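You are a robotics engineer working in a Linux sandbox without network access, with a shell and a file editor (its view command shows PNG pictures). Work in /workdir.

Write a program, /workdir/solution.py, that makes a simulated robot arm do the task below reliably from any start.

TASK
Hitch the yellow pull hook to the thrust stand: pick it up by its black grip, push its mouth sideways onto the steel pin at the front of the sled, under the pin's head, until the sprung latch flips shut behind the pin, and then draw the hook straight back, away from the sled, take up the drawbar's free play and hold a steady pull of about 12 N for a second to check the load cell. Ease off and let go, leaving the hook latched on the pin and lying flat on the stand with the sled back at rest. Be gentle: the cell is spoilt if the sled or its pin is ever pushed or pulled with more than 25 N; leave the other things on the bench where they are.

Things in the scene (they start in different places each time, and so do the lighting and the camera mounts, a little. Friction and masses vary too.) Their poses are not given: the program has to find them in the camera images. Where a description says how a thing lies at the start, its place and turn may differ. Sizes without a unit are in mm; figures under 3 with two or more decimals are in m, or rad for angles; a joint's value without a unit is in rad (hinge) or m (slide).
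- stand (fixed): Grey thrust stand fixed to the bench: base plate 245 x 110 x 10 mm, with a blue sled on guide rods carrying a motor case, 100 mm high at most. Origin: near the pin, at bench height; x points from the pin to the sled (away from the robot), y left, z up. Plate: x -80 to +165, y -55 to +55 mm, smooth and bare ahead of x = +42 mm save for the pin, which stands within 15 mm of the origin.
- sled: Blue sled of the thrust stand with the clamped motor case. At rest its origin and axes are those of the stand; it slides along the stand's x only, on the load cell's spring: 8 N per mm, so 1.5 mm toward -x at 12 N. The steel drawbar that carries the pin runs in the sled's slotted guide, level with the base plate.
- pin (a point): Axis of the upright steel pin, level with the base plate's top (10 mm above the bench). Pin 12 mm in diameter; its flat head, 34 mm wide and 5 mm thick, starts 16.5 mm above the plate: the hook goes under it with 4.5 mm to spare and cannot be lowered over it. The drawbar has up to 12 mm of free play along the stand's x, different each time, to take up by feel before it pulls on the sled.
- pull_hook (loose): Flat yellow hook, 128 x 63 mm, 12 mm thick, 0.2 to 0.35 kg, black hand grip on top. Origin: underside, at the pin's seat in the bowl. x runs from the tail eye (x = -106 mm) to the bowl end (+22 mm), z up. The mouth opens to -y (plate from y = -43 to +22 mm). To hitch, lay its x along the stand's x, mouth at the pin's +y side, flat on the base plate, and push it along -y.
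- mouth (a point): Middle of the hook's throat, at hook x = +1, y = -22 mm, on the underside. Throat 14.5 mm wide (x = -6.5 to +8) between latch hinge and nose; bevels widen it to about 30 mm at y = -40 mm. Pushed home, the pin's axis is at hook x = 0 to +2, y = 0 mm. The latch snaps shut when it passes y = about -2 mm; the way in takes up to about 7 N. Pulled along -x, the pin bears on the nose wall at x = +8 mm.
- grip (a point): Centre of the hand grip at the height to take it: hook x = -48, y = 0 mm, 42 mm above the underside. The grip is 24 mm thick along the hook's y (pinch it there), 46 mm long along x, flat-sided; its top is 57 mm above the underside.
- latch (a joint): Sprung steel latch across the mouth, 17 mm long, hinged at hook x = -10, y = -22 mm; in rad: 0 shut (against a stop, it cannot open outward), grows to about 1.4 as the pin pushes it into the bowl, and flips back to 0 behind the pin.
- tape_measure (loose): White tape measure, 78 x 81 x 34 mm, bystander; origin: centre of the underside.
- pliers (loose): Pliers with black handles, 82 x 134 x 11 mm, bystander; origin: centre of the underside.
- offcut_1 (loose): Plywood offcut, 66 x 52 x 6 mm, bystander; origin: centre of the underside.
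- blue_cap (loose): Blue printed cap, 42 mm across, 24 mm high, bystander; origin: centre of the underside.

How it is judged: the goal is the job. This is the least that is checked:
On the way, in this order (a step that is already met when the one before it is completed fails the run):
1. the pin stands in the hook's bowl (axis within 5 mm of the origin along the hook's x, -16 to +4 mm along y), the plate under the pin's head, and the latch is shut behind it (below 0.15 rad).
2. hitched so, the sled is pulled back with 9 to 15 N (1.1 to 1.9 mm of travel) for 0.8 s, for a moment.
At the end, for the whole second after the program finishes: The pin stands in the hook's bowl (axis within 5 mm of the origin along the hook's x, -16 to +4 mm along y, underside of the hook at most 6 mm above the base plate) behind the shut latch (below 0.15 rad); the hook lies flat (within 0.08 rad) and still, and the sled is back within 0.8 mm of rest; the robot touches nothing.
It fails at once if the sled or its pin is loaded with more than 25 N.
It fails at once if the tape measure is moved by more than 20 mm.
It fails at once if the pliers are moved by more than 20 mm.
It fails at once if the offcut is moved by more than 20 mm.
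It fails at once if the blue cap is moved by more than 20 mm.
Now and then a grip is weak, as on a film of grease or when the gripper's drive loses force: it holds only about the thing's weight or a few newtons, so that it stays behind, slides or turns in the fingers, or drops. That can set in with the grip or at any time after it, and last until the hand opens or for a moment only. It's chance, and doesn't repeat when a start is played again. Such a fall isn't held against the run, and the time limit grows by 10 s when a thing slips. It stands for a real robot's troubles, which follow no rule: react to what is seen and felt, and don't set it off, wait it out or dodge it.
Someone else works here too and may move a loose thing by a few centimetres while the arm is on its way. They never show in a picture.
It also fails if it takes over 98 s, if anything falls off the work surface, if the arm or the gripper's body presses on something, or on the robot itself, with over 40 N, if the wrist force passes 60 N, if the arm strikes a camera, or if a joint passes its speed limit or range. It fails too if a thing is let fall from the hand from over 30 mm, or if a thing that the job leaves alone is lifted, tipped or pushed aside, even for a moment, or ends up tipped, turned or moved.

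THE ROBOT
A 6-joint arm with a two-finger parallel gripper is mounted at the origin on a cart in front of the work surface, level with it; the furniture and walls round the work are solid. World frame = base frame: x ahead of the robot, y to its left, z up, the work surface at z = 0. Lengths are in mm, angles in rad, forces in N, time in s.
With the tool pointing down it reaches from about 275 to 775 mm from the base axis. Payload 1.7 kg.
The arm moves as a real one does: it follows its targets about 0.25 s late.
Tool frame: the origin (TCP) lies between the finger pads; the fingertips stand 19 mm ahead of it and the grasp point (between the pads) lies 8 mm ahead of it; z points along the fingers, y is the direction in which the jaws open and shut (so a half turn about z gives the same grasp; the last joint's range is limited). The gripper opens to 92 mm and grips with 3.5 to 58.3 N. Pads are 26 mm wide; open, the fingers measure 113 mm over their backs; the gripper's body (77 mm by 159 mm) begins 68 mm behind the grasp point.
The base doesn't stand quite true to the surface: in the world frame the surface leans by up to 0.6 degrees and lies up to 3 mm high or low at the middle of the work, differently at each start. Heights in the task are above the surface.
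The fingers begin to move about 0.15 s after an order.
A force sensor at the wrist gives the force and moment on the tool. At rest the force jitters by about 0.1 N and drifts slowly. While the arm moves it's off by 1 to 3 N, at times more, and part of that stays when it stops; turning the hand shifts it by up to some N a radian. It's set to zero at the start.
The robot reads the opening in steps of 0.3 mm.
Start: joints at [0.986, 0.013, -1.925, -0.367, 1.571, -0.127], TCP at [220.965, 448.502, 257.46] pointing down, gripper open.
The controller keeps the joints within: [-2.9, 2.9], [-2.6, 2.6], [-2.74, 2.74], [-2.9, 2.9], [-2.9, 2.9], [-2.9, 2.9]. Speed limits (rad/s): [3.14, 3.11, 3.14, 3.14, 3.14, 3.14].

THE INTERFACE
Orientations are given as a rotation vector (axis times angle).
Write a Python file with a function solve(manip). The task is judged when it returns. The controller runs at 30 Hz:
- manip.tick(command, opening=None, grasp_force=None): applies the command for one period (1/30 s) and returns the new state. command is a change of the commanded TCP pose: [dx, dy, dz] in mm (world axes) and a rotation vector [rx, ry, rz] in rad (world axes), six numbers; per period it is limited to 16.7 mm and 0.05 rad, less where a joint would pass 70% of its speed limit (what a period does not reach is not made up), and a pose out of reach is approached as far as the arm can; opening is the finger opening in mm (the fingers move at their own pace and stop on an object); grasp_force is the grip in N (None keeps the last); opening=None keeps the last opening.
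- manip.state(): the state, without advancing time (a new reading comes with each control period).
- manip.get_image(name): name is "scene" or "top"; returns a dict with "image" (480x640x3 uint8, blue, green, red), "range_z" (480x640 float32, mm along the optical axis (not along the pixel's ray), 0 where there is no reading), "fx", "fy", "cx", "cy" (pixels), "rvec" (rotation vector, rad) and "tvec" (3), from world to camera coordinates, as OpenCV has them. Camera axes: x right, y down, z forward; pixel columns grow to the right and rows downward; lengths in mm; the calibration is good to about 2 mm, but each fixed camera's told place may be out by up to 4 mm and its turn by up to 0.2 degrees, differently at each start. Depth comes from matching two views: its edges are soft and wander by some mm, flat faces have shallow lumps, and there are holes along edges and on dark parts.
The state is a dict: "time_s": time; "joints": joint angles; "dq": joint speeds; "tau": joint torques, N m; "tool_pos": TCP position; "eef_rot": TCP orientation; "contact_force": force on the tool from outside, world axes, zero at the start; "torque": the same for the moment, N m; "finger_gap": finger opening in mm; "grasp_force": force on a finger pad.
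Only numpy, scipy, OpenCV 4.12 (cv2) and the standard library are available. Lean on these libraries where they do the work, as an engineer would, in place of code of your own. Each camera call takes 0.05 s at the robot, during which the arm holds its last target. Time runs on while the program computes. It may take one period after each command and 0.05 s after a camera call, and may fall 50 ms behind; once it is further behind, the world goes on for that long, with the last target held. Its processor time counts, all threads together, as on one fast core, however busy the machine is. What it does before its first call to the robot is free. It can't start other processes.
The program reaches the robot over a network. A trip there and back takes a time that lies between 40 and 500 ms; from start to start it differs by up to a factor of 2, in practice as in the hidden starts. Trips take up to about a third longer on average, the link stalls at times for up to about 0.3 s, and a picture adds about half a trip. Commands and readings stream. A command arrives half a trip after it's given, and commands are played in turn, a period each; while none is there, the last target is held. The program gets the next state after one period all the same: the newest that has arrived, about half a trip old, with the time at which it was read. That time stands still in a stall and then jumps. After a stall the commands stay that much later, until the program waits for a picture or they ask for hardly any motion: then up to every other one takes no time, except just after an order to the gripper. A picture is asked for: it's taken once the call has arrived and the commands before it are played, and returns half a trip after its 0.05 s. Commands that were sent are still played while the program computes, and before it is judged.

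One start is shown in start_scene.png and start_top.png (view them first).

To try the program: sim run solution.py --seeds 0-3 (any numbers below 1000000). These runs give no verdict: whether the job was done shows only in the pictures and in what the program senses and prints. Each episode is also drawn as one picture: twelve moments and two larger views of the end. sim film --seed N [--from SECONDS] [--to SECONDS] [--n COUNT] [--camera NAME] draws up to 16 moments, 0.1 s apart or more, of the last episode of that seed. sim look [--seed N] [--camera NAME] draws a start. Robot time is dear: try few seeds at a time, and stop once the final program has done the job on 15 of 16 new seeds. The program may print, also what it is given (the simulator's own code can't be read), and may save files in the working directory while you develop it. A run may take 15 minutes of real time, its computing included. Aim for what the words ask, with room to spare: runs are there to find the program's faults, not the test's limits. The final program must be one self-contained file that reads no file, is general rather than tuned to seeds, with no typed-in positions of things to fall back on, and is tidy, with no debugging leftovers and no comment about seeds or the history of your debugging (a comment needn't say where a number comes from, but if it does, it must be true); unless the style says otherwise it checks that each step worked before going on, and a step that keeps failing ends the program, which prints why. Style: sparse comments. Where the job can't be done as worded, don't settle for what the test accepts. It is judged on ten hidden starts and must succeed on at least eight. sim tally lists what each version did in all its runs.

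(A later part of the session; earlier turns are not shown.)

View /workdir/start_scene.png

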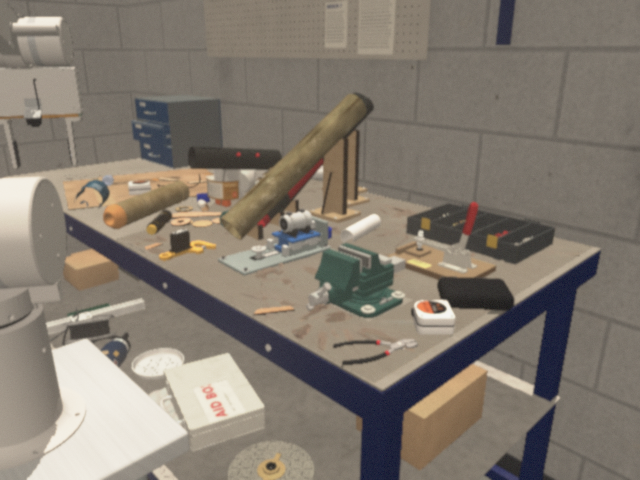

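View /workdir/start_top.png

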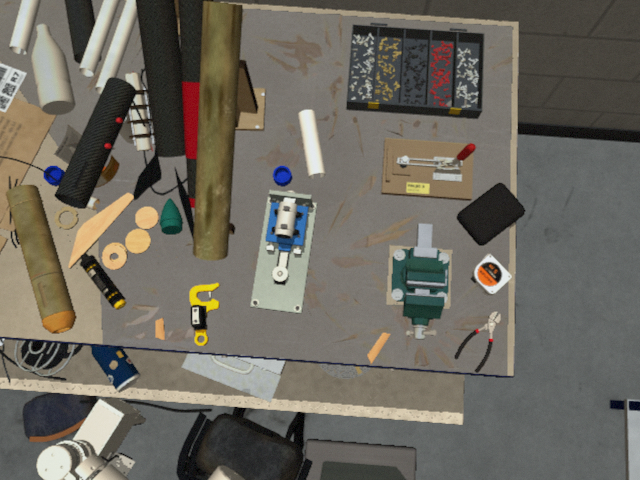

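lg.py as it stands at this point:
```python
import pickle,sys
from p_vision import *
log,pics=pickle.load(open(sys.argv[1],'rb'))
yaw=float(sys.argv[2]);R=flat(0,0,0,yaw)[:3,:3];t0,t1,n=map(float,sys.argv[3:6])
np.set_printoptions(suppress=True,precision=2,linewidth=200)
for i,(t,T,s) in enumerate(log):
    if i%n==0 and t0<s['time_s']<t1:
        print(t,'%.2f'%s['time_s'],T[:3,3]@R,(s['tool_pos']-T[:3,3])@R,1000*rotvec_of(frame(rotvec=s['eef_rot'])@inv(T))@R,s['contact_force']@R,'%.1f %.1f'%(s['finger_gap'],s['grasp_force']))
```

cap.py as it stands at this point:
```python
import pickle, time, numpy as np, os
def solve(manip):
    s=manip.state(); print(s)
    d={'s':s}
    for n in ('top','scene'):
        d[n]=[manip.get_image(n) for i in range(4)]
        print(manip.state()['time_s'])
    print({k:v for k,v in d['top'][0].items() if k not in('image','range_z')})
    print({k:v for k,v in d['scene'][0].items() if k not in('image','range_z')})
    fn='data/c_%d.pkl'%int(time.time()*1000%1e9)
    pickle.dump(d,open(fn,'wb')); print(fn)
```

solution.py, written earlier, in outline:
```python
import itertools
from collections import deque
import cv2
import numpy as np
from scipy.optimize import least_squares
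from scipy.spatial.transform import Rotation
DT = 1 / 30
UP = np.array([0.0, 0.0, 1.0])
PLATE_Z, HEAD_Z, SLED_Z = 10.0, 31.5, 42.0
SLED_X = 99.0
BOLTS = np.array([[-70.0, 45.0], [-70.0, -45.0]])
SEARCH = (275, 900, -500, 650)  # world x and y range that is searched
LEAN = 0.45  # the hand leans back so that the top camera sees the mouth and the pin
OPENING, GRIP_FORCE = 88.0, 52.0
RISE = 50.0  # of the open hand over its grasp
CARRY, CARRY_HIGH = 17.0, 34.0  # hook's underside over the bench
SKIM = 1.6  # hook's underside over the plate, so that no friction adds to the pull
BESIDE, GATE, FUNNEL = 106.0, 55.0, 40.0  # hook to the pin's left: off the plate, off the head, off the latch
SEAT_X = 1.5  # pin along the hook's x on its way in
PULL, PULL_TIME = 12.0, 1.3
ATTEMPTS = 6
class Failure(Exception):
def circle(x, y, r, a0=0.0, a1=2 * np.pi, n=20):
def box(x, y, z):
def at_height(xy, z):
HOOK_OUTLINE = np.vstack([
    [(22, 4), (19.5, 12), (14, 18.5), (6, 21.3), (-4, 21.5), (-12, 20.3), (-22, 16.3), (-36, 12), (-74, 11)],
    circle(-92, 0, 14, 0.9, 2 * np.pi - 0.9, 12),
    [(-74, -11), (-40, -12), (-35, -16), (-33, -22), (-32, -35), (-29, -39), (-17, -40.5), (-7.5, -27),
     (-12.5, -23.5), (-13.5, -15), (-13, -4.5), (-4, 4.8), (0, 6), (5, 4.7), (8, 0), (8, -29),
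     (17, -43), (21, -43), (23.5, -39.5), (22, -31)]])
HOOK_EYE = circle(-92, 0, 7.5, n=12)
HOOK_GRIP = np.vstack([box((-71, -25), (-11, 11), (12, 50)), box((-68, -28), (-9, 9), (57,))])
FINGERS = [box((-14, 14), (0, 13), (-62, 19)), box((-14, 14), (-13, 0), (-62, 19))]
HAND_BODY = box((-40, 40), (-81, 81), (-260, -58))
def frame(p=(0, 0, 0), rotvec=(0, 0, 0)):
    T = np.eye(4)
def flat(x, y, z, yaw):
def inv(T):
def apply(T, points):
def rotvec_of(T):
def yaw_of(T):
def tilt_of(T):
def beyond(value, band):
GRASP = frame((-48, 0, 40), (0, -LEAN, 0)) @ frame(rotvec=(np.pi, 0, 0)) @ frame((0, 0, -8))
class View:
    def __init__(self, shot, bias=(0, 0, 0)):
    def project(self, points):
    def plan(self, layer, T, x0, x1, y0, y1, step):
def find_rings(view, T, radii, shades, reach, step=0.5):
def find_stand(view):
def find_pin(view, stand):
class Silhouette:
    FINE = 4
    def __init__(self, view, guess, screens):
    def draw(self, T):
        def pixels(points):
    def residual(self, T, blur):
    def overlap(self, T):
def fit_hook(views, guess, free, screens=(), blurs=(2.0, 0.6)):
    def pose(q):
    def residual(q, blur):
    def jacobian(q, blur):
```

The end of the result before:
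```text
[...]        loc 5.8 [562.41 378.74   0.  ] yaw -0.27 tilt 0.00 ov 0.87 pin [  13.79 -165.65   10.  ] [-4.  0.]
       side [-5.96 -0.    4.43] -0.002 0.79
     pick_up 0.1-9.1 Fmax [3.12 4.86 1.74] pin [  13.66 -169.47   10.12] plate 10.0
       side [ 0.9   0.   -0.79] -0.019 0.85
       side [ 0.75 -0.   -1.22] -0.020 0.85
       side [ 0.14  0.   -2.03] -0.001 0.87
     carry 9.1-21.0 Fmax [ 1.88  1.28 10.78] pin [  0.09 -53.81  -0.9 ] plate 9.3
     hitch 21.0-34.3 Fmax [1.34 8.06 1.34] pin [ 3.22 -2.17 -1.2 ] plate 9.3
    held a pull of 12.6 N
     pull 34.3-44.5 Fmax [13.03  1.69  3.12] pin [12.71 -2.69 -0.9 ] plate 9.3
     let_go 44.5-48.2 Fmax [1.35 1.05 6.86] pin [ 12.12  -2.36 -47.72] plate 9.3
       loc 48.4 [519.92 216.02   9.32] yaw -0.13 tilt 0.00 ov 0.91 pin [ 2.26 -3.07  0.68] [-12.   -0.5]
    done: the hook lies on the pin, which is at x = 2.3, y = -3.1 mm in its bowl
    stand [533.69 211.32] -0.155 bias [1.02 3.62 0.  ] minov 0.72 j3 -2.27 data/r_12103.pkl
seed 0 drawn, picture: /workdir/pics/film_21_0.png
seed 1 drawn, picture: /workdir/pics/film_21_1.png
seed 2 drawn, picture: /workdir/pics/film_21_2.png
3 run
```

```bash
cd /workdir; python3 lg.py data/r_10596.pkl 0.187 18.5 24 3; cat > t5.py <<'E'
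import pickle,sys
from solution import *
L,P=pickle.load(open(sys.argv[1],'rb'));out=[]
for tag,vs,g,r in P:
  if tag in sys.argv[2:]:
    im,T=vs[0];f,c=((643.7,(334,241)) if T[2,3]>1000 else (531,(317.5,241.8)))
    p=apply(T@g,[-35,-20,10]);u,v=(p[:2]/p[2]*f+c).astype(int)
    out.append(cv2.resize(im[v-40:v+40,u-50:u+50],None,fx=4.5,fy=4.5,interpolation=cv2.INTER_CUBIC))
while len(out)%4: out.append(out[0]*0)
cv2.imwrite('a.png',np.vstack([np.hstack(out[i:i+4]) for i in range(0,len(out),4)]))
E
python3 t5.py data/r_10596.pkl carry; sim film --seed 1 --from 19 --to 22 --n 8 --camera top
```

View /workdir/a.png

```text
carry 18.60 [527.1   96.55  64.2 ] [-0.11  3.2   0.28] [ 0.28 -0.5   0.28] [-2.21  0.49 -3.36] 23.9 52.0
carry 18.70 [527.2   93.92  64.2 ] [-0.09  5.11  0.26] [-0.08 -0.46 -0.13] [-1.67  0.14 -3.17] 23.9 52.0
carry 18.80 [527.33  90.7   64.2 ] [-0.24  7.12  0.11] [-0.03  0.07 -0.03] [-1.67  0.19 -3.63] 23.9 52.0
carry 18.90 [527.48  87.01  64.2 ] [-0.33  8.91  0.13] [-0.02 -0.04  0.01] [-1.95 -0.26 -3.02] 23.9 52.0
carry 19.00 [527.64  82.97  64.2 ] [-0.4  10.37  0.1 ] [-0.03  0.02 -0.04] [-2.01  0.34 -3.84] 23.9 52.0
carry 19.10 [527.81  78.69  64.2 ] [-0.45 11.53  0.06] [-0.03  0.09 -0.05] [-1.83  0.47 -3.84] 23.9 52.0
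carry 19.20 [527.98  74.3   64.2 ] [-0.53 12.91  0.02] [1.72 0.2  1.47] [-2.75  3.83 -2.84] 23.9 52.0
carry 19.30 [528.16  69.9   64.2 ] [-0.59 14.09  0.19] [ 1.41 -0.47  2.36] [-2.64 -0.05 -1.15] 23.9 52.0
carry 19.40 [528.33  65.63  64.2 ] [-0.02 12.92  0.71] [-0.49 -2.5  -0.03] [-1.63  0.05  0.08] 23.9 52.0
carry 19.50 [528.49  61.59  64.2 ] [ 0.1  12.55  0.7 ] [-0.23 -2.55 -0.24] [-2.17  1.48  2.13] 23.9 52.0
carry 19.60 [528.63  57.9   64.2 ] [ 0.07 12.04  0.65] [-0.01 -2.48 -0.06] [-2.49  1.41  3.66] 23.9 52.0
carry 19.70 [528.76  54.68  64.2 ] [ 0.08 11.28  0.61] [ 0.1  -2.44  0.12] [-3.21  1.26  4.98] 23.9 52.0
carry 19.80 [528.86  52.05  64.2 ] [ 0.1  10.14  0.57] [ 0.2  -2.42  0.3 ] [-1.65  1.13  5.38] 23.9 52.0
carry 19.90 [528.94  50.12  64.2 ] [0.19 8.53 0.56] [ 0.27 -2.53  0.34] [-2.37  2.24  5.38] 23.9 52.0
carry 20.00 [528.98  49.64  64.22] [0.29 5.86 0.54] [ 0.31 -2.53  0.31] [-2.43  2.21  5.7 ] 23.9 52.0
carry 20.10 [529.03  53.54  64.43] [ 0.35 -0.64  0.31] [ 0.26 -1.6   0.18] [-2.54  2.52  5.29] 23.9 52.0
carry 20.20 [529.08  58.21  64.68] [ 0.36 -7.02  0.05] [ 0.13 -0.48 -0.36] [-2.22  2.43  6.39] 23.9 52.0
carry 20.30 [529.1   59.5   64.75] [ 0.37 -8.44  0.  ] [ 0.08 -0.21 -0.56] [-2.27  1.94  5.4 ] 23.9 52.0
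carry 20.40 [529.1   59.5   64.75] [ 0.28 -8.11  0.  ] [-0.47 -0.16 -3.8 ] [-0.67 -0.79  4.35] 23.9 52.0
carry 20.50 [529.1   59.5   64.75] [ 0.05 -6.64 -0.01] [-1.26 -0.09 -5.5 ] [-1.14 -1.57  4.87] 23.9 52.0
carry 20.60 [529.1   59.5   64.75] [-0.11 -5.37 -0.01] [-1.22 -0.08 -5.58] [-1.52 -1.77  5.04] 23.9 52.0
carry 20.70 [529.1   59.5   64.75] [-0.18 -4.75  0.  ] [-1.22 -0.1  -5.67] [-1.1  -1.94  5.55] 23.9 52.0
carry 20.80 [529.1   59.5   64.75] [-0.23 -4.49 -0.01] [-1.22 -0.06 -5.76] [-1.38 -2.16  5.23] 23.9 52.0
carry 20.90 [529.1   59.5   64.75] [-0.24 -4.37 -0.01] [-1.21 -0.06 -5.81] [-1.4  -2.37  5.12] 23.9 52.0
carry 21.00 [529.1   59.5   64.75] [-0.25 -4.33 -0.02] [-1.23 -0.04 -5.85] [-1.29 -2.06  5.2 ] 23.9 52.0
carry 21.10 [529.1   59.5   64.75] [-0.24 -4.32 -0.01] [-1.24 -0.08 -5.91] [-1.14 -2.13  5.07] 23.9 52.0
carry 21.20 [529.1   59.5   64.75] [-0.25 -4.31 -0.01] [-1.24 -0.08 -5.89] [-1.06 -1.96  5.17] 23.9 52.0
carry 21.30 [529.1   59.5   64.75] [-0.26 -4.3  -0.02] [-1.24 -0.04 -5.87] [-1.25 -2.12  5.13] 23.9 52.0
carry 21.40 [529.1   59.5   64.75] [-0.25 -4.31 -0.01] [-1.25 -0.06 -5.89] [-1.   -1.94  4.98] 23.9 52.0
carry 21.50 [529.1   59.5   64.75] [-0.25 -4.31 -0.01] [-1.24 -0.06 -5.9 ] [-1.31 -2.14  5.33] 23.9 52.0
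carry 21.60 [529.1   59.5   64.75] [-0.25 -4.31 -0.01] [-1.25 -0.06 -5.89] [-1.25 -2.15  4.99] 23.9 52.0
carry 21.70 [529.1   59.5   64.75] [-0.25 -4.31 -0.01] [-1.25 -0.05 -5.9 ] [-1.13 -2.2   5.18] 23.9 52.0
carry 21.80 [529.1   59.5   64.75] [-0.26 -4.31 -0.02] [-1.25 -0.04 -5.89] [-1.2  -2.11  5.26] 23.9 52.0
carry 21.90 [529.1   59.5   64.75] [-0.25 -4.3  -0.02] [-1.24 -0.04 -5.87] [-0.89 -1.95  5.2 ] 23.9 52.0
make_room 22.00 [529.05  60.33  64.75] [-0.21 -5.15 -0.02] [-1.25 -0.11 -5.88] [-1.07 -2.21  5.3 ] 23.9 52.0
make_room 22.10 [528.93  62.64  64.76] [-0.08 -7.45 -0.02] [-1.21 -0.27 -5.86] [-1.08 -2.1   5.16] 23.9 52.0
make_room 22.20 [528.75  66.12  64.77] [  0.06 -10.66  -0.03] [-1.18 -0.48 -6.14] [-1.29 -2.21  5.43] 23.9 52.0
make_room 22.30 [528.52  70.46  64.78] [  0.14 -13.86  -0.05] [-1.19 -0.74 -6.23] [-1.05 -1.94  5.32] 23.9 52.0
make_room 22.40 [528.26  75.36  64.8 ] [  0.25 -16.48   0.03] [-0.94 -1.37 -6.35] [-1.66 -1.26  3.41] 23.9 52.0
make_room 22.50 [527.99  80.51  64.81] [  0.35 -17.39  -0.  ] [-0.65 -1.5  -5.03] [-2.39 -1.81  4.06] 23.9 52.0
make_room 22.60 [527.72  85.61  64.83] [  0.66 -17.1   -0.04] [-0.46 -1.5  -2.82] [-1.31 -0.76  4.28] 23.9 52.0
make_room 22.70 [527.47  90.36  64.84] [  0.76 -16.29  -0.12] [-0.4  -1.33 -1.22] [-1.7  -2.37  4.34] 23.9 52.0
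make_room 22.80 [527.25  94.44  64.85] [  0.73 -14.95  -0.22] [-0.4  -1.01 -0.28] [-1.68 -0.95  4.57] 23.9 52.0
make_room 22.90 [527.09  97.56  64.86] [  0.59 -12.81  -0.2 ] [ 0.02 -0.47  0.4 ] [-0.75 -1.2   3.81] 23.9 52.0
make_room 23.00 [526.99  99.42  64.87] [-0.44 -9.54 -1.56] [1.32 4.63 1.32] [-1.6   0.8  -2.79] 23.9 52.0
make_room 23.10 [526.97  99.8   64.87] [-1.19 -6.09 -1.98] [0.52 6.06 1.24] [-2.42  0.77 -4.45] 23.9 52.0
make_room 23.20 [526.97  99.8   64.87] [-0.83 -3.21 -1.39] [0.29 4.01 1.  ] [-1.11  0.44 -3.55] 23.9 52.0
make_room 23.30 [526.97  99.8   64.87] [-0.51 -1.51 -0.97] [0.17 2.71 0.68] [-1.66  0.42 -3.21] 23.9 52.0
make_room 23.40 [526.97  99.8   64.87] [-0.28 -0.75 -0.44] [0.11 1.46 0.28] [-1.92 -0.12 -3.56] 23.9 52.0
make_room 23.50 [526.97  99.8   64.87] [-0.13 -0.44 -0.12] [ 0.08  0.71 -0.  ] [-2.01  0.22 -3.58] 23.9 52.0
let_go 23.60 [526.97  99.8   64.87] [-0.05 -0.3   0.02] [ 0.05  0.34 -0.13] [-1.77  0.22 -3.46] 23.9 52.0
let_go 23.70 [526.97  99.8   64.67] [-0.02 -0.22  0.28] [ 0.02  0.17 -0.16] [-1.72  0.38 -3.74] 23.9 52.0
let_go 23.80 [526.97  99.8   64.07] [ 0.   -0.17  0.91] [ 0.02  0.09 -0.13] [-1.72  0.22 -3.54] 23.9 52.0
let_go 23.90 [526.97  99.8   63.47] [ 0.04 -0.13  1.55] [ 0.02 -0.04 -0.1 ] [-1.72  0.05 -3.52] 23.9 52.0
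picture: /workdir/pics/part_0_1.png
```

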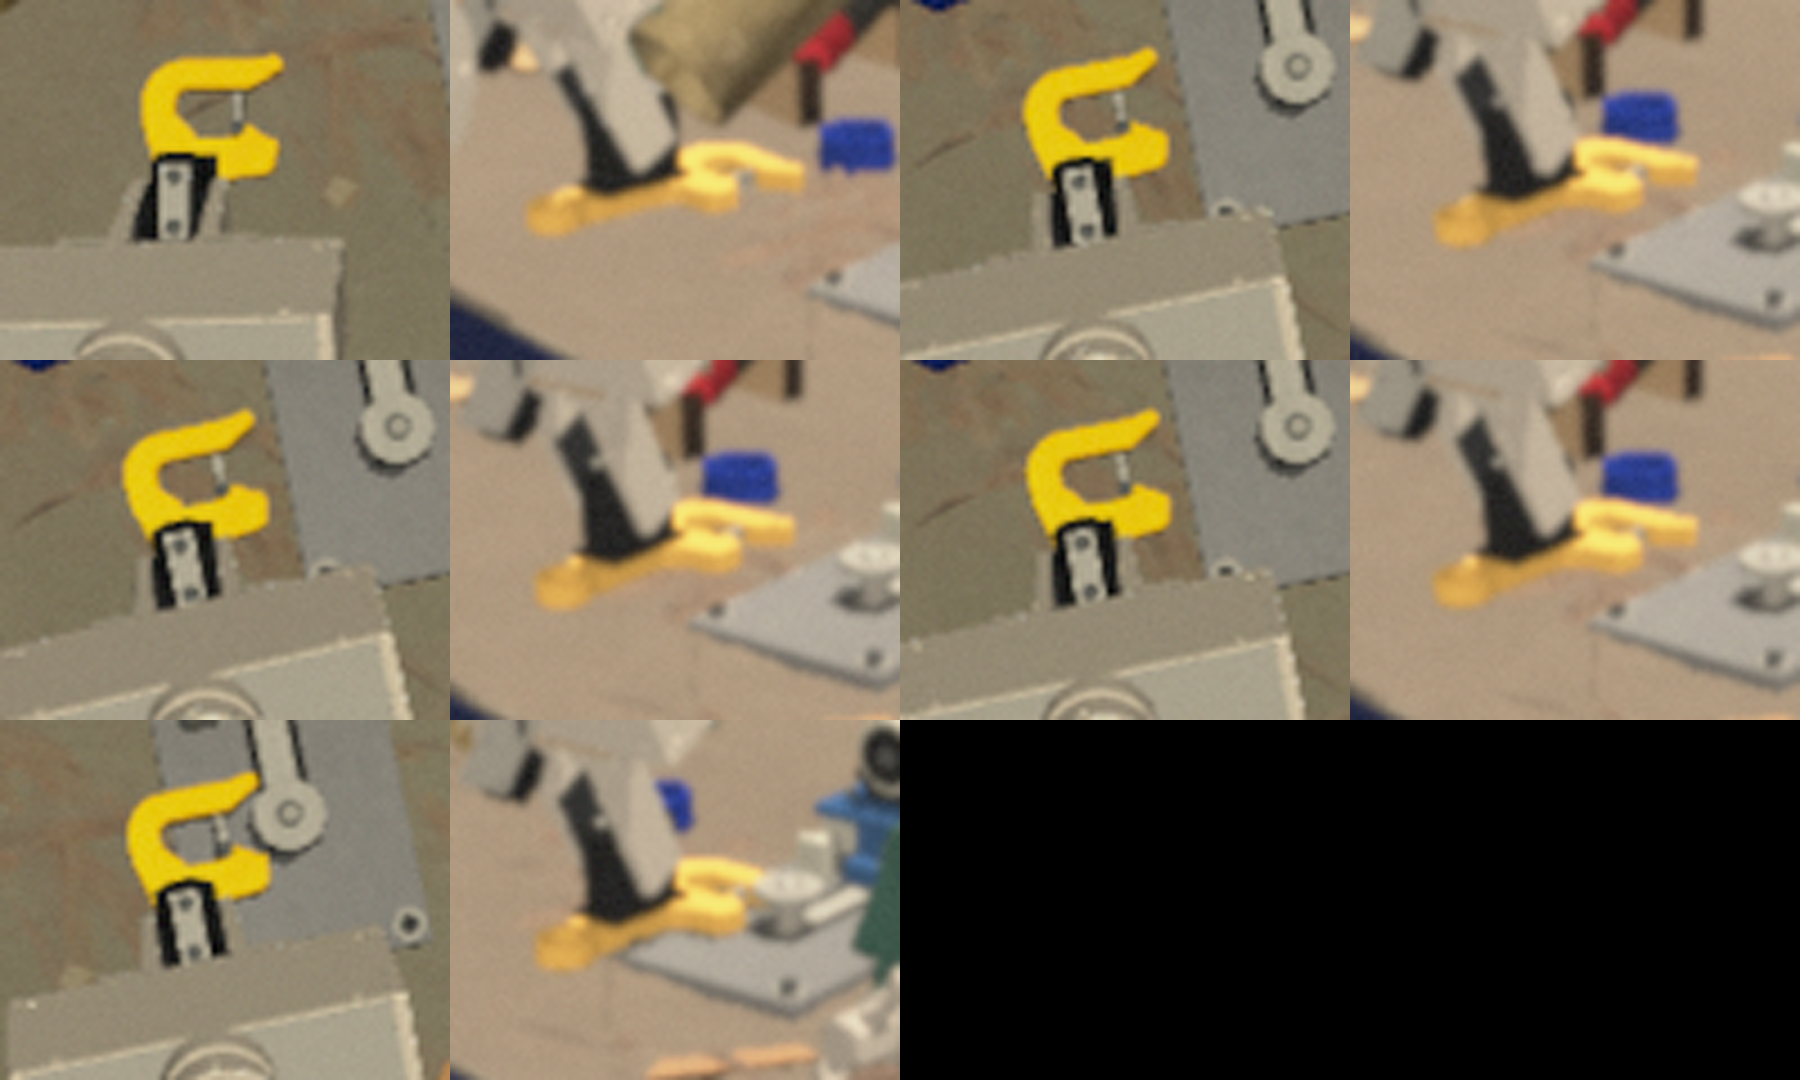

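```bash
cd /workdir; cat > t6.py <<'E'
import pickle
from solution import *
np.set_printoptions(suppress=True,precision=2,linewidth=200)
L,P=pickle.load(open('data/r_10596.pkl','rb'));R=flat(0,0,0,.187)[:3,:3]
for i,(t,T,s) in enumerate(L):
    if (17.5<s['time_s']<20.3 and i%3==0) or (23<s['time_s']<27 and i%6==0) or (36<s['time_s']<38.5 and i%6==0): print(t,'%.2f'%s['time_s'],s['tool_pos']@R,s['contact_force']@R,s['torque']@R,s['finger_gap'],round(s['grasp_force'],1))
E
python3 t6.py; sim film --seed 1 --from 18.5 --to 21 --n 4 --camera scene; sim tally
```

View /workdir/pics/part_0_1.png

```text
carry 17.58 [527.59 102.07  65.94] [-1.69  0.24 -3.67] [-0.01  0.58 -0.01] 23.852 51.5
carry 17.68 [527.32 100.91  65.2 ] [-2.33  0.34 -3.72] [-0.01  0.59 -0.01] 23.852 51.5
carry 17.78 [527.17 100.43  64.83] [-1.66  0.72 -3.59] [-0.    0.57  0.01] 23.852 51.5
carry 17.88 [527.1  100.16  64.67] [-1.56  0.52 -3.13] [ 0.01  0.58 -0.  ] 23.852 51.5
carry 18.40 [526.98  99.83  64.49] [-1.41  0.12 -3.15] [0.01 0.54 0.  ] 23.852 52.0
carry 18.50 [526.97  99.83  64.48] [-2.08  0.29 -3.14] [0.   0.57 0.  ] 23.852 52.0
carry 18.60 [526.99  99.74  64.48] [-2.21  0.49 -3.36] [ 0.01  0.57 -0.  ] 23.852 52.0
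carry 18.70 [527.11  99.03  64.47] [-1.67  0.14 -3.17] [-0.    0.56 -0.01] 23.852 52.0
carry 18.80 [527.09  97.82  64.32] [-1.67  0.19 -3.63] [ 0.02  0.58 -0.02] 23.852 52.0
carry 18.90 [527.15  95.92  64.33] [-1.95 -0.26 -3.02] [ 0.01  0.58 -0.01] 23.852 52.0
carry 19.00 [527.24  93.34  64.3 ] [-2.01  0.34 -3.84] [ 0.    0.58 -0.  ] 23.852 52.0
carry 19.10 [527.36  90.22  64.26] [-1.83  0.47 -3.84] [ 0.01  0.57 -0.01] 23.852 52.0
carry 19.20 [527.45  87.21  64.23] [-2.75  3.83 -2.84] [0.81 0.62 0.53] 23.852 52.0
carry 19.30 [527.56  83.99  64.39] [-2.64 -0.05 -1.15] [-0.15  0.24 -0.03] 23.852 52.0
carry 19.40 [528.31  78.55  64.92] [-1.63  0.05  0.08] [0.03 0.04 0.1 ] 23.852 52.0
carry 19.50 [528.58  74.13  64.91] [-2.17  1.48  2.13] [ 0.09 -0.17  0.16] 23.852 52.0
carry 19.60 [528.7   69.93  64.85] [-2.49  1.41  3.66] [ 0.13 -0.38  0.2 ] 23.852 52.0
carry 19.70 [528.84  65.95  64.82] [-3.21  1.26  4.98] [ 0.17 -0.57  0.22] 23.852 52.0
carry 19.80 [528.97  62.19  64.77] [-1.65  1.13  5.38] [ 0.22 -0.7   0.25] 23.852 52.0
carry 19.90 [529.13  58.65  64.77] [-2.37  2.24  5.38] [ 0.22 -0.72  0.27] 23.852 52.0
carry 20.00 [529.26  55.5   64.76] [-2.43  2.21  5.7 ] [ 0.25 -0.75  0.28] 23.852 52.0
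carry 20.10 [529.37  52.9   64.74] [-2.54  2.52  5.29] [ 0.26 -0.77  0.29] 23.852 52.0
carry 20.20 [529.44  51.19  64.74] [-2.22  2.43  6.39] [ 0.26 -0.79  0.28] 23.852 52.0
make_room 23.10 [525.78  93.71  62.89] [-2.42  0.77 -4.45] [ 0.01  0.61 -0.  ] 23.852 52.0
make_room 23.30 [526.46  98.29  63.9 ] [-1.66  0.42 -3.21] [ 0.02  0.54 -0.02] 23.852 52.0
make_room 23.50 [526.84  99.36  64.75] [-2.01  0.22 -3.58] [0.01 0.58 0.  ] 23.852 52.0
let_go 23.70 [526.95  99.57  64.95] [-1.72  0.38 -3.74] [0.01 0.57 0.  ] 23.852 52.0
let_go 23.90 [527.01  99.67  65.02] [-1.72  0.05 -3.52] [ 0.    0.57 -0.02] 23.852 52.0
let_go 24.10 [527.41  99.73  65.32] [-2.21 -0.07 -3.61] [-0.    0.58 -0.01] 23.852 52.0
let_go 24.30 [527.55  99.76  64.51] [-1.59 -0.13 -3.17] [-0.    0.58 -0.01] 23.852 52.0
let_go 24.50 [527.08  99.72  62.14] [-1.49  0.24 -3.84] [ 0.01  0.57 -0.01] 23.852 52.0
let_go 24.70 [527.06  99.71  60.83] [-1.7   0.65 -3.51] [-0.01  0.57 -0.  ] 23.852 52.0
let_go 24.90 [527.03  99.71  59.58] [-1.72  0.19 -3.79] [ 0.    0.56 -0.01] 23.852 52.0
let_go 25.10 [527.03  99.71  58.37] [-1.42  0.1  -3.44] [-0.02  0.58 -0.  ] 23.852 52.0
let_go 25.30 [527.03  99.71  57.16] [-1.63  0.41 -3.22] [-0.01  0.57 -0.  ] 23.852 52.0
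let_go 25.50 [527.03  99.71  55.96] [-1.91  0.12 -3.8 ] [-0.    0.58 -0.  ] 23.852 52.0
let_go 25.70 [527.35  99.72  55.33] [-1.89  0.18 -1.19] [ 0.    0.29 -0.01] 23.852 52.0
let_go 25.90 [527.8   99.73  54.9 ] [-3.14  0.53  3.27] [-0.06 -0.14 -0.01] 23.852 52.0
let_go 26.10 [527.36  99.7   53.3 ] [-1.62 -0.08 -0.66] [-0.01  0.31 -0.01] 50.652 0.0
let_go 26.30 [527.25  99.69  53.02] [-2.09  0.16 -0.59] [-0.    0.29 -0.02] 86.56400000000001 0.0
let_go 26.50 [526.91  99.66  52.43] [-1.91  0.24 -1.54] [-0.03  0.3  -0.02] 87.90400000000001 0.0
let_go 26.70 [526.9   99.66  64.31] [-2.96  0.35 -0.77] [-0.01  0.3   0.01] 87.90400000000001 0.0
let_go 26.90 [527.65  99.72  83.76] [-2.6   0.81  1.11] [-0.    0.28 -0.01] 87.90400000000001 0.0
carry 36.01 [529.06  48.39  64.42] [-2.47  0.34 -3.61] [-0.01  0.58 -0.01] 23.852 51.5
carry 36.21 [529.2   48.35  64.8 ] [-2.01  0.09 -3.74] [0.01 0.58 0.  ] 23.852 51.5
carry 36.41 [529.19  48.34  64.78] [-1.87 -0.21 -3.31] [ 0.01  0.57 -0.01] 23.852 51.5
carry 36.61 [528.46  48.37  62.31] [-2.32  0.18 -3.64] [-0.02  0.59 -0.  ] 23.852 51.5
carry 36.81 [528.9   48.35  61.52] [-2.06 -0.05 -3.66] [-0.01  0.58 -0.01] 23.852 51.5
carry 37.01 [528.98  48.35  60.69] [-2.09 -0.2  -3.1 ] [-0.01  0.57 -0.01] 23.852 51.5
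carry 37.21 [529.02  48.35  59.89] [-1.65 -0.03 -3.59] [ 0.01  0.57 -0.01] 23.852 51.5
carry 37.41 [529.04  48.35  59.1 ] [-1.58  0.41 -3.4 ] [-0.    0.59 -0.  ] 23.852 51.5
carry 37.61 [529.04  48.35  58.3 ] [-1.63  0.41 -3.54] [-0.    0.59 -0.01] 23.852 51.5
carry 37.81 [529.04  48.35  57.49] [-1.7   0.27 -3.35] [ 0.    0.58 -0.01] 23.852 51.5
carry 38.01 [529.38  48.34  57.29] [-2.49  0.3  -0.36] [0.02 0.47 0.01] 23.852 51.5
carry 38.21 [529.79  48.32  57.25] [-3.49  0.28  5.2 ] [ 0.02  0.27 -0.01] 23.852 51.5
carry 38.41 [529.86  48.32  57.25] [-3.35  0.35  5.53] [0.01 0.27 0.  ] 23.852 51.5
picture: /workdir/pics/part_1_1.png
version 1, cap.py: 6 runs, on seeds 0-5; peak wrist force 0 N, highest fall 0 mm, largest shift of a thing to be left alone 0 mm
version 2, exp.py: 2 runs, on seeds 0-1; peak wrist force 20 N, highest fall 0 mm, largest shift of a thing to be left alone 0 mm
version 3, dbg.py: 4 runs, on seeds 2-5; peak wrist force 13 N, highest fall 0 mm, largest shift of a thing to be left alone 0 mm
version 4, dbgi.py: 6 runs, on seeds 0-5; peak wrist force 14 N, highest fall 1 mm, largest shift of a thing to be left alone 0 mm
version 5, dbgi.py: 3 runs, on seeds 0-2; peak wrist force 14 N, highest fall 0 mm, largest shift of a thing to be left alone 0 mm
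The program as it stands hasn't run.
```

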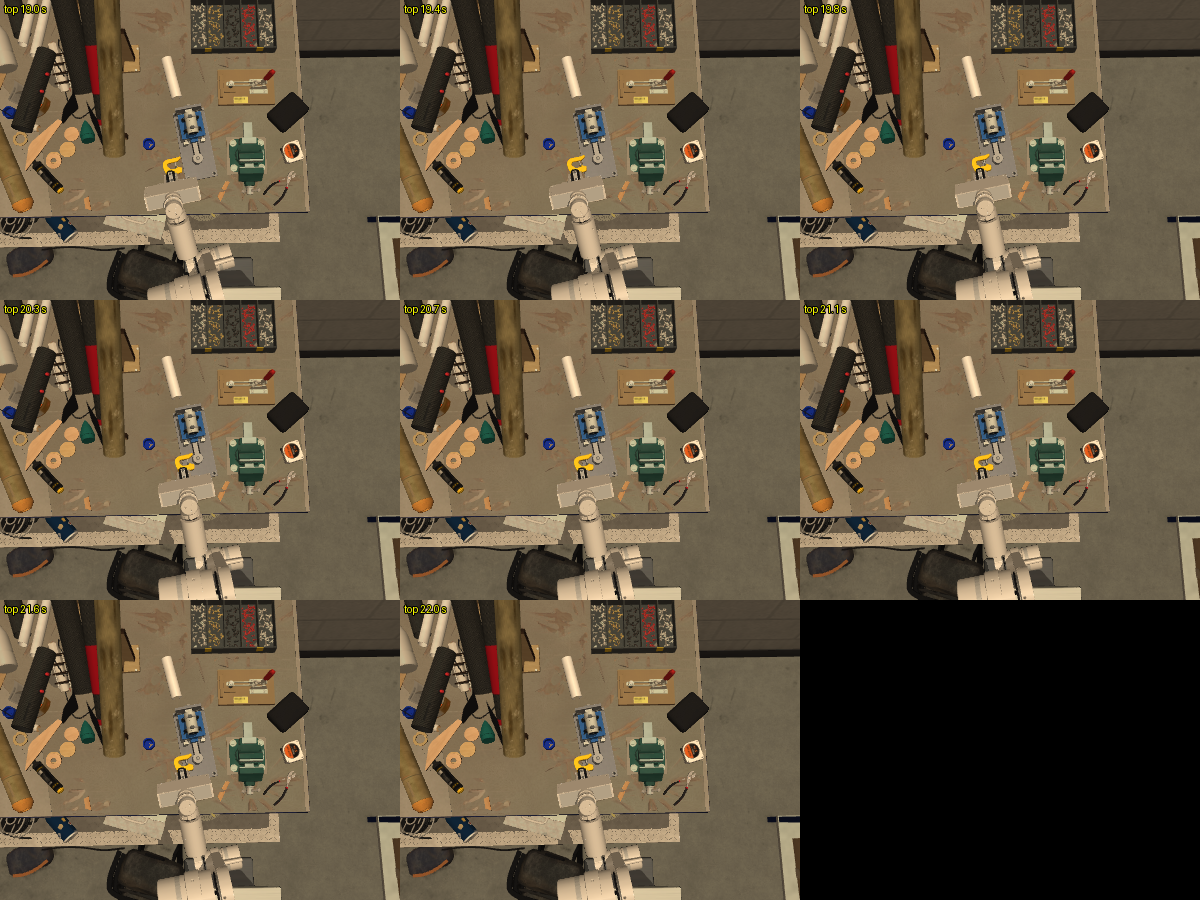

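```bash
cd /workdir; python3 -m pyflakes solution.py 2>&1 | head; python3 --version; awk 'length>120' solution.py; sed -n '1,95p' solution.py | head -60; sim run solution.py --seeds 100-103
```

```text
Python 3.13.15
"""Hitch the pull hook to the thrust stand's pin, pull with 12 N, and leave it latched."""
import itertools
from collections import deque

import cv2
import numpy as np
from scipy.optimize import least_squares
from scipy.spatial.transform import Rotation

cv2.setNumThreads(1)

DT = 1 / 30
UP = np.array([0.0, 0.0, 1.0])
PLATE_Z, HEAD_Z, SLED_Z = 10.0, 31.5, 42.0
SLED_X = 99.0
BOLTS = np.array([[-70.0, 45.0], [-70.0, -45.0]])
SEARCH = (275, 900, -500, 650)  # world x and y range that is searched

LEAN = 0.45  # the hand leans back so that the top camera sees the mouth and the pin
OPENING, GRIP_FORCE = 88.0, 52.0
RISE = 50.0  # of the open hand over its grasp
CARRY, CARRY_HIGH = 17.0, 34.0  # hook's underside over the bench
SKIM = 1.6  # hook's underside over the plate, so that no friction adds to the pull
BESIDE, GATE, FUNNEL = 106.0, 55.0, 40.0  # hook to the pin's left: off the plate, off the head, off the latch
SEAT_X = 1.5  # pin along the hook's x on its way in
PULL, PULL_TIME = 12.0, 1.3
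ATTEMPTS = 6


class Failure(Exception):
    """A step did not work; it may be tried again."""


def circle(x, y, r, a0=0.0, a1=2 * np.pi, n=20):
    a = np.linspace(a0, a1, n)
    return np.c_[x + r * np.cos(a), y + r * np.sin(a)]


def box(x, y, z):
    return np.array(list(itertools.product(x, y, z)), float)


def at_height(xy, z):
    return np.c_[xy, np.full(len(xy), z)]


HOOK_OUTLINE = np.vstack([
    [(22, 4), (19.5, 12), (14, 18.5), (6, 21.3), (-4, 21.5), (-12, 20.3), (-22, 16.3), (-36, 12), (-74, 11)],
    circle(-92, 0, 14, 0.9, 2 * np.pi - 0.9, 12),
    [(-74, -11), (-40, -12), (-35, -16), (-33, -22), (-32, -35), (-29, -39), (-17, -40.5), (-7.5, -27),
     (-12.5, -23.5), (-13.5, -15), (-13, -4.5), (-4, 4.8), (0, 6), (5, 4.7), (8, 0), (8, -29),
     (17, -43), (21, -43), (23.5, -39.5), (22, -31)]])
HOOK_EYE = circle(-92, 0, 7.5, n=12)
HOOK_GRIP = np.vstack([box((-71, -25), (-11, 11), (12, 50)), box((-68, -28), (-9, 9), (57,))])
FINGERS = [box((-14, 14), (0, 13), (-62, 19)), box((-14, 14), (-13, 0), (-62, 19))]
HAND_BODY = box((-40, 40), (-81, 81), (-260, -58))


def frame(p=(0, 0, 0), rotvec=(0, 0, 0)):
    T = np.eye(4)
seed 100: ran (2.59 s)
  peaks (forces smoothed over 0.04 s; joint_speed as a share of its limit): {'wrist_N': 0.02, 'joint_speed': 0.0}
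  printed:
    0.1 s: the stand is not seen
    0.3 s: the stand is not seen
    0.5 s: the stand is not seen
    0.7 s: the stand is not seen
    1.0 s: the stand is not seen
    1.2 s: the stand is not seen
    giving up after 6 attempts
seed 101: ran (40.71 s, 0.57 s of it while the program computed)
  peaks (forces smoothed over 0.04 s; joint_speed as a share of its limit): {'wrist_N': 12.77, 'joint_speed': 0.25}
  printed:
    held a pull of 11.2 N
    done: the hook lies on the pin, which is at x = 2.0, y = -3.1 mm in its bowl
seed 102: ran (44.55 s, 0.68 s of it while the program computed)
  peaks (forces smoothed over 0.04 s; joint_speed as a share of its limit): {'wrist_N': 13.26, 'joint_speed': 0.28}; upsets: ['pull_hook was moved 26 mm at 2.1 s']
  printed:
    held a pull of 11.3 N
    done: the hook lies on the pin, which is at x = 2.4, y = -3.3 mm in its bowl
seed 103: ran (54.51 s, 0.51 s of it while the program computed)
  peaks (forces smoothed over 0.04 s; joint_speed as a share of its limit): {'wrist_N': 12.99, 'joint_speed': 0.26}; upsets: ['pull_hook was moved 18 mm at 1.9 s']
  printed:
    8.7 s: the fingers did not close firmly on the grip
    held a pull of 12.0 N
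    done: the hook lies on the pin, which is at x = 2.2, y = -2.8 mm in its bowl
seed 100 drawn, picture: /workdir/pics/film_25_100.png
seed 101 drawn, picture: /workdir/pics/film_25_101.png
seed 102 drawn, picture: /workdir/pics/film_25_102.png
seed 103 drawn, picture: /workdir/pics/film_25_103.png
4 run
```

```bash
cd /workdir; mkdir -p starts; cat > cap.py <<'E'
import pickle
def solve(manip):
    d={n:manip.get_image(n) for n in ('top','scene')}
    pickle.dump(d,open('starts/%d.pkl'%(d['top']['tvec'][0]*1000),'wb'))
E
sim run cap.py --seeds 100 >/dev/null; ls starts; sim run cap.py --seeds 200-231 | tail -1
cat > t7.py <<'E'
import pickle,glob
from solution import *
np.set_printoptions(suppress=True,precision=1)
out=[]
for f in sorted(glob.glob('starts/*.pkl')):
    d=pickle.load(open(f,'rb'));v=View(d['top']);H,o=fit_hook([v],search_hook(v),(0,1,5))
    H2,o2=fit_hook([View(d['scene'])],H,(0,2,4),(),(4,2,.6));e=inv(H)@H2
    try:
        S=find_stand(v);p,sc=find_rings(v, S @ frame((0, 0, HEAD_Z)), (3.8, 6.2, 13), (1, 0, 1), (18, 4))
        b=[find_rings(v, S @ frame((*bolt, 11)), (3.7, 8, 9.5), (0, 1, 0.7), (16, 20))[1] for bolt in BOLTS]
        r=(S[:2,3],'%.2f'%yaw_of(S),apply(inv(S),p)[:2],'%.2f bolts %.2f'%(sc,min(b)),cap_in_way(v,[H,S@frame((-8,106,0)),S@frame((-8,55,0))]))
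    except Failure as x: r=(x,)
    print(f[7:],H[:2,3],'%.2f %.2f | %.2f %.3f |'%(yaw_of(H),o,o2,rotvec_of(e)[1]),*r)
    a=v.plan(v.image,frame((0,0,10)),380,800,-20,480,1.7)[::-1,::-1].clip(0,255).astype('u1').copy();cv2.putText(a,f[7:-4],(5,15),0,.5,(255,255,255));out.append(a)
while len(out)%7: out.append(out[0]*0)
cv2.imwrite('a.png',np.vstack([np.hstack(out[i:i+7]) for i in range(0,len(out),7)]))
E
python3 t7.py
```

View /workdir/a.png

```text
145343.pkl
32 run
100397.pkl [591.  283.8] 0.32 0.83 | 0.76 0.010 | [514.2  79.2] 0.03 [-11.   -0.5] 0.92 bolts 0.89 False
103198.pkl [545.6 315.2] 0.03 0.83 | 0.83 0.011 | [532.1 133.8] 0.16 [-3.5 -0.5] 0.90 bolts 0.87 False
105864.pkl [617.7 268.9] 0.29 0.83 | 0.73 0.010 | [577.1  92.8] 0.20 [-5. -1.] 0.94 bolts 0.95 False
108690.pkl [633.1 285.3] -0.21 0.82 | 0.79 -0.017 | [537.   84.3] 0.08 [-12.   -0.5] 0.94 bolts 0.97 False
112245.pkl [540.3 285.4] 0.33 0.85 | 0.83 0.007 | [569.2 156. ] -0.07 [-6. -1.] 0.94 bolts 0.91 False
116341.pkl [525.5 386.7] -0.32 0.84 | 0.81 0.019 | [584.1 158.9] 0.14 [-12.   -0.5] 0.97 bolts 0.94 False
120093.pkl [538.6 251.6] -0.20 0.83 | 0.79 -0.013 | [570.9  93.1] -0.09 [-6.5 -1. ] 0.95 bolts 0.82 False
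120502.pkl [555.8 367.1] 0.05 0.81 | 0.80 -0.005 | [527.4 127.7] -0.07 [-8. -1.] 0.95 bolts 0.91 False
120870.pkl [525.8 321.6] -0.26 0.86 | 0.90 -0.008 | [491.9 171.3] -0.03 [-4.5 -1. ] 0.94 bolts 0.90 False
121829.pkl [526.4 316.8] 0.35 0.79 | 0.77 0.004 | the stand is not seen
123155.pkl [537.6 262. ] -0.28 0.84 | 0.85 0.003 | [582.4 105.5] -0.12 [-8.5 -1. ] 0.53 bolts 0.90 False
131566.pkl [503.2 314.2] 0.34 0.84 | 0.86 0.013 | [525.7 171.4] -0.05 [ 0.  -0.5] 0.98 bolts 0.97 False
134931.pkl [529.8 267.4] -0.33 0.85 | 0.74 -0.003 | [509.7 132.3] 0.17 [-9.  -0.5] 0.92 bolts 0.94 False
136441.pkl [540.9 366.8] -0.03 0.78 | 0.82 -0.011 | [572.6 191.8] -0.10 [-4.  -0.5] 0.98 bolts 0.91 False
136582.pkl [562.9 297.5] 0.05 0.84 | 0.84 -0.002 | [546.9 124.9] 0.06 [-7. -1.] 0.94 bolts 0.92 False
137844.pkl [540.  319.7] 0.04 0.83 | 0.82 0.001 | [518.9 148.4] 0.04 [-4.5 -1. ] 0.96 bolts 0.97 False
141596.pkl [608.4 252. ] -0.10 0.85 | 0.82 -0.006 | [549.6 110.7] -0.07 [-12.  -1.] 0.95 bolts 0.88 False
145343.pkl [587.  248.6] 0.30 0.83 | 0.67 0.017 | the stand is not seen
152874.pkl [555.9 268. ] 0.26 0.83 | 0.79 -0.003 | the stand is not seen
42238.pkl [541.  448.9] 0.32 0.78 | 0.79 0.014 | the stand is not seen
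65296.pkl [533.  270.4] -0.13 0.84 | 0.79 -0.003 | [531.8 128.8] 0.04 [-6. -1.] 0.93 bolts 0.89 False
71890.pkl [637.6 251.3] 0.12 0.82 | 0.81 0.002 | [508.2 119.4] -0.07 [-3. -1.] 0.94 bolts 0.94 False
75303.pkl [625.1 246.3] 0.32 0.82 | 0.72 0.033 | the stand is not seen
76893.pkl [523.5 390.7] -0.08 0.83 | 0.83 -0.002 | [553.2  88.3] -0.12 [-7. -1.] 0.94 bolts 0.95 False
82202.pkl [511.4 375.1] 0.05 0.81 | 0.80 0.003 | [543.9 120.9] 0.15 [-4.  -0.5] 0.90 bolts 0.85 False
83493.pkl [630.7 264.9] 0.24 0.82 | 0.76 0.013 | [497.1  85.7] 0.08 [-0.5 -1. ] 0.91 bolts 0.90 False
84363.pkl [558.  244.5] 0.15 0.82 | 0.76 0.011 | the stand is not seen
86065.pkl [507.2 311.9] -0.26 0.85 | 0.85 0.005 | [571.  153.6] 0.06 [-1.5 -0.5] 0.96 bolts 0.90 False
88823.pkl [543.3 392.9] -0.02 0.80 | 0.76 0.012 | [577.9 185.4] 0.06 [-3.  -0.5] 0.96 bolts 0.94 False
91605.pkl [536.  319.3] 0.35 0.84 | 0.86 0.005 | [506.2 161.9] -0.07 [-10.5  -0.5] 0.97 bolts 0.96 False
95365.pkl [538.9 306.7] -0.22 0.86 | 0.78 -0.008 | the stand is not seen
97692.pkl [509.5 375.3] 0.16 0.81 | 0.79 0.011 | [568.  213.2] 0.07 [-1.  -0.5] 0.95 bolts 0.92 False
99293.pkl [508.7 295.9] 0.16 0.84 | 0.84 0.011 | [534.2 159.4] -0.10 [-8. -1.] 0.92 bolts 0.94 False
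```

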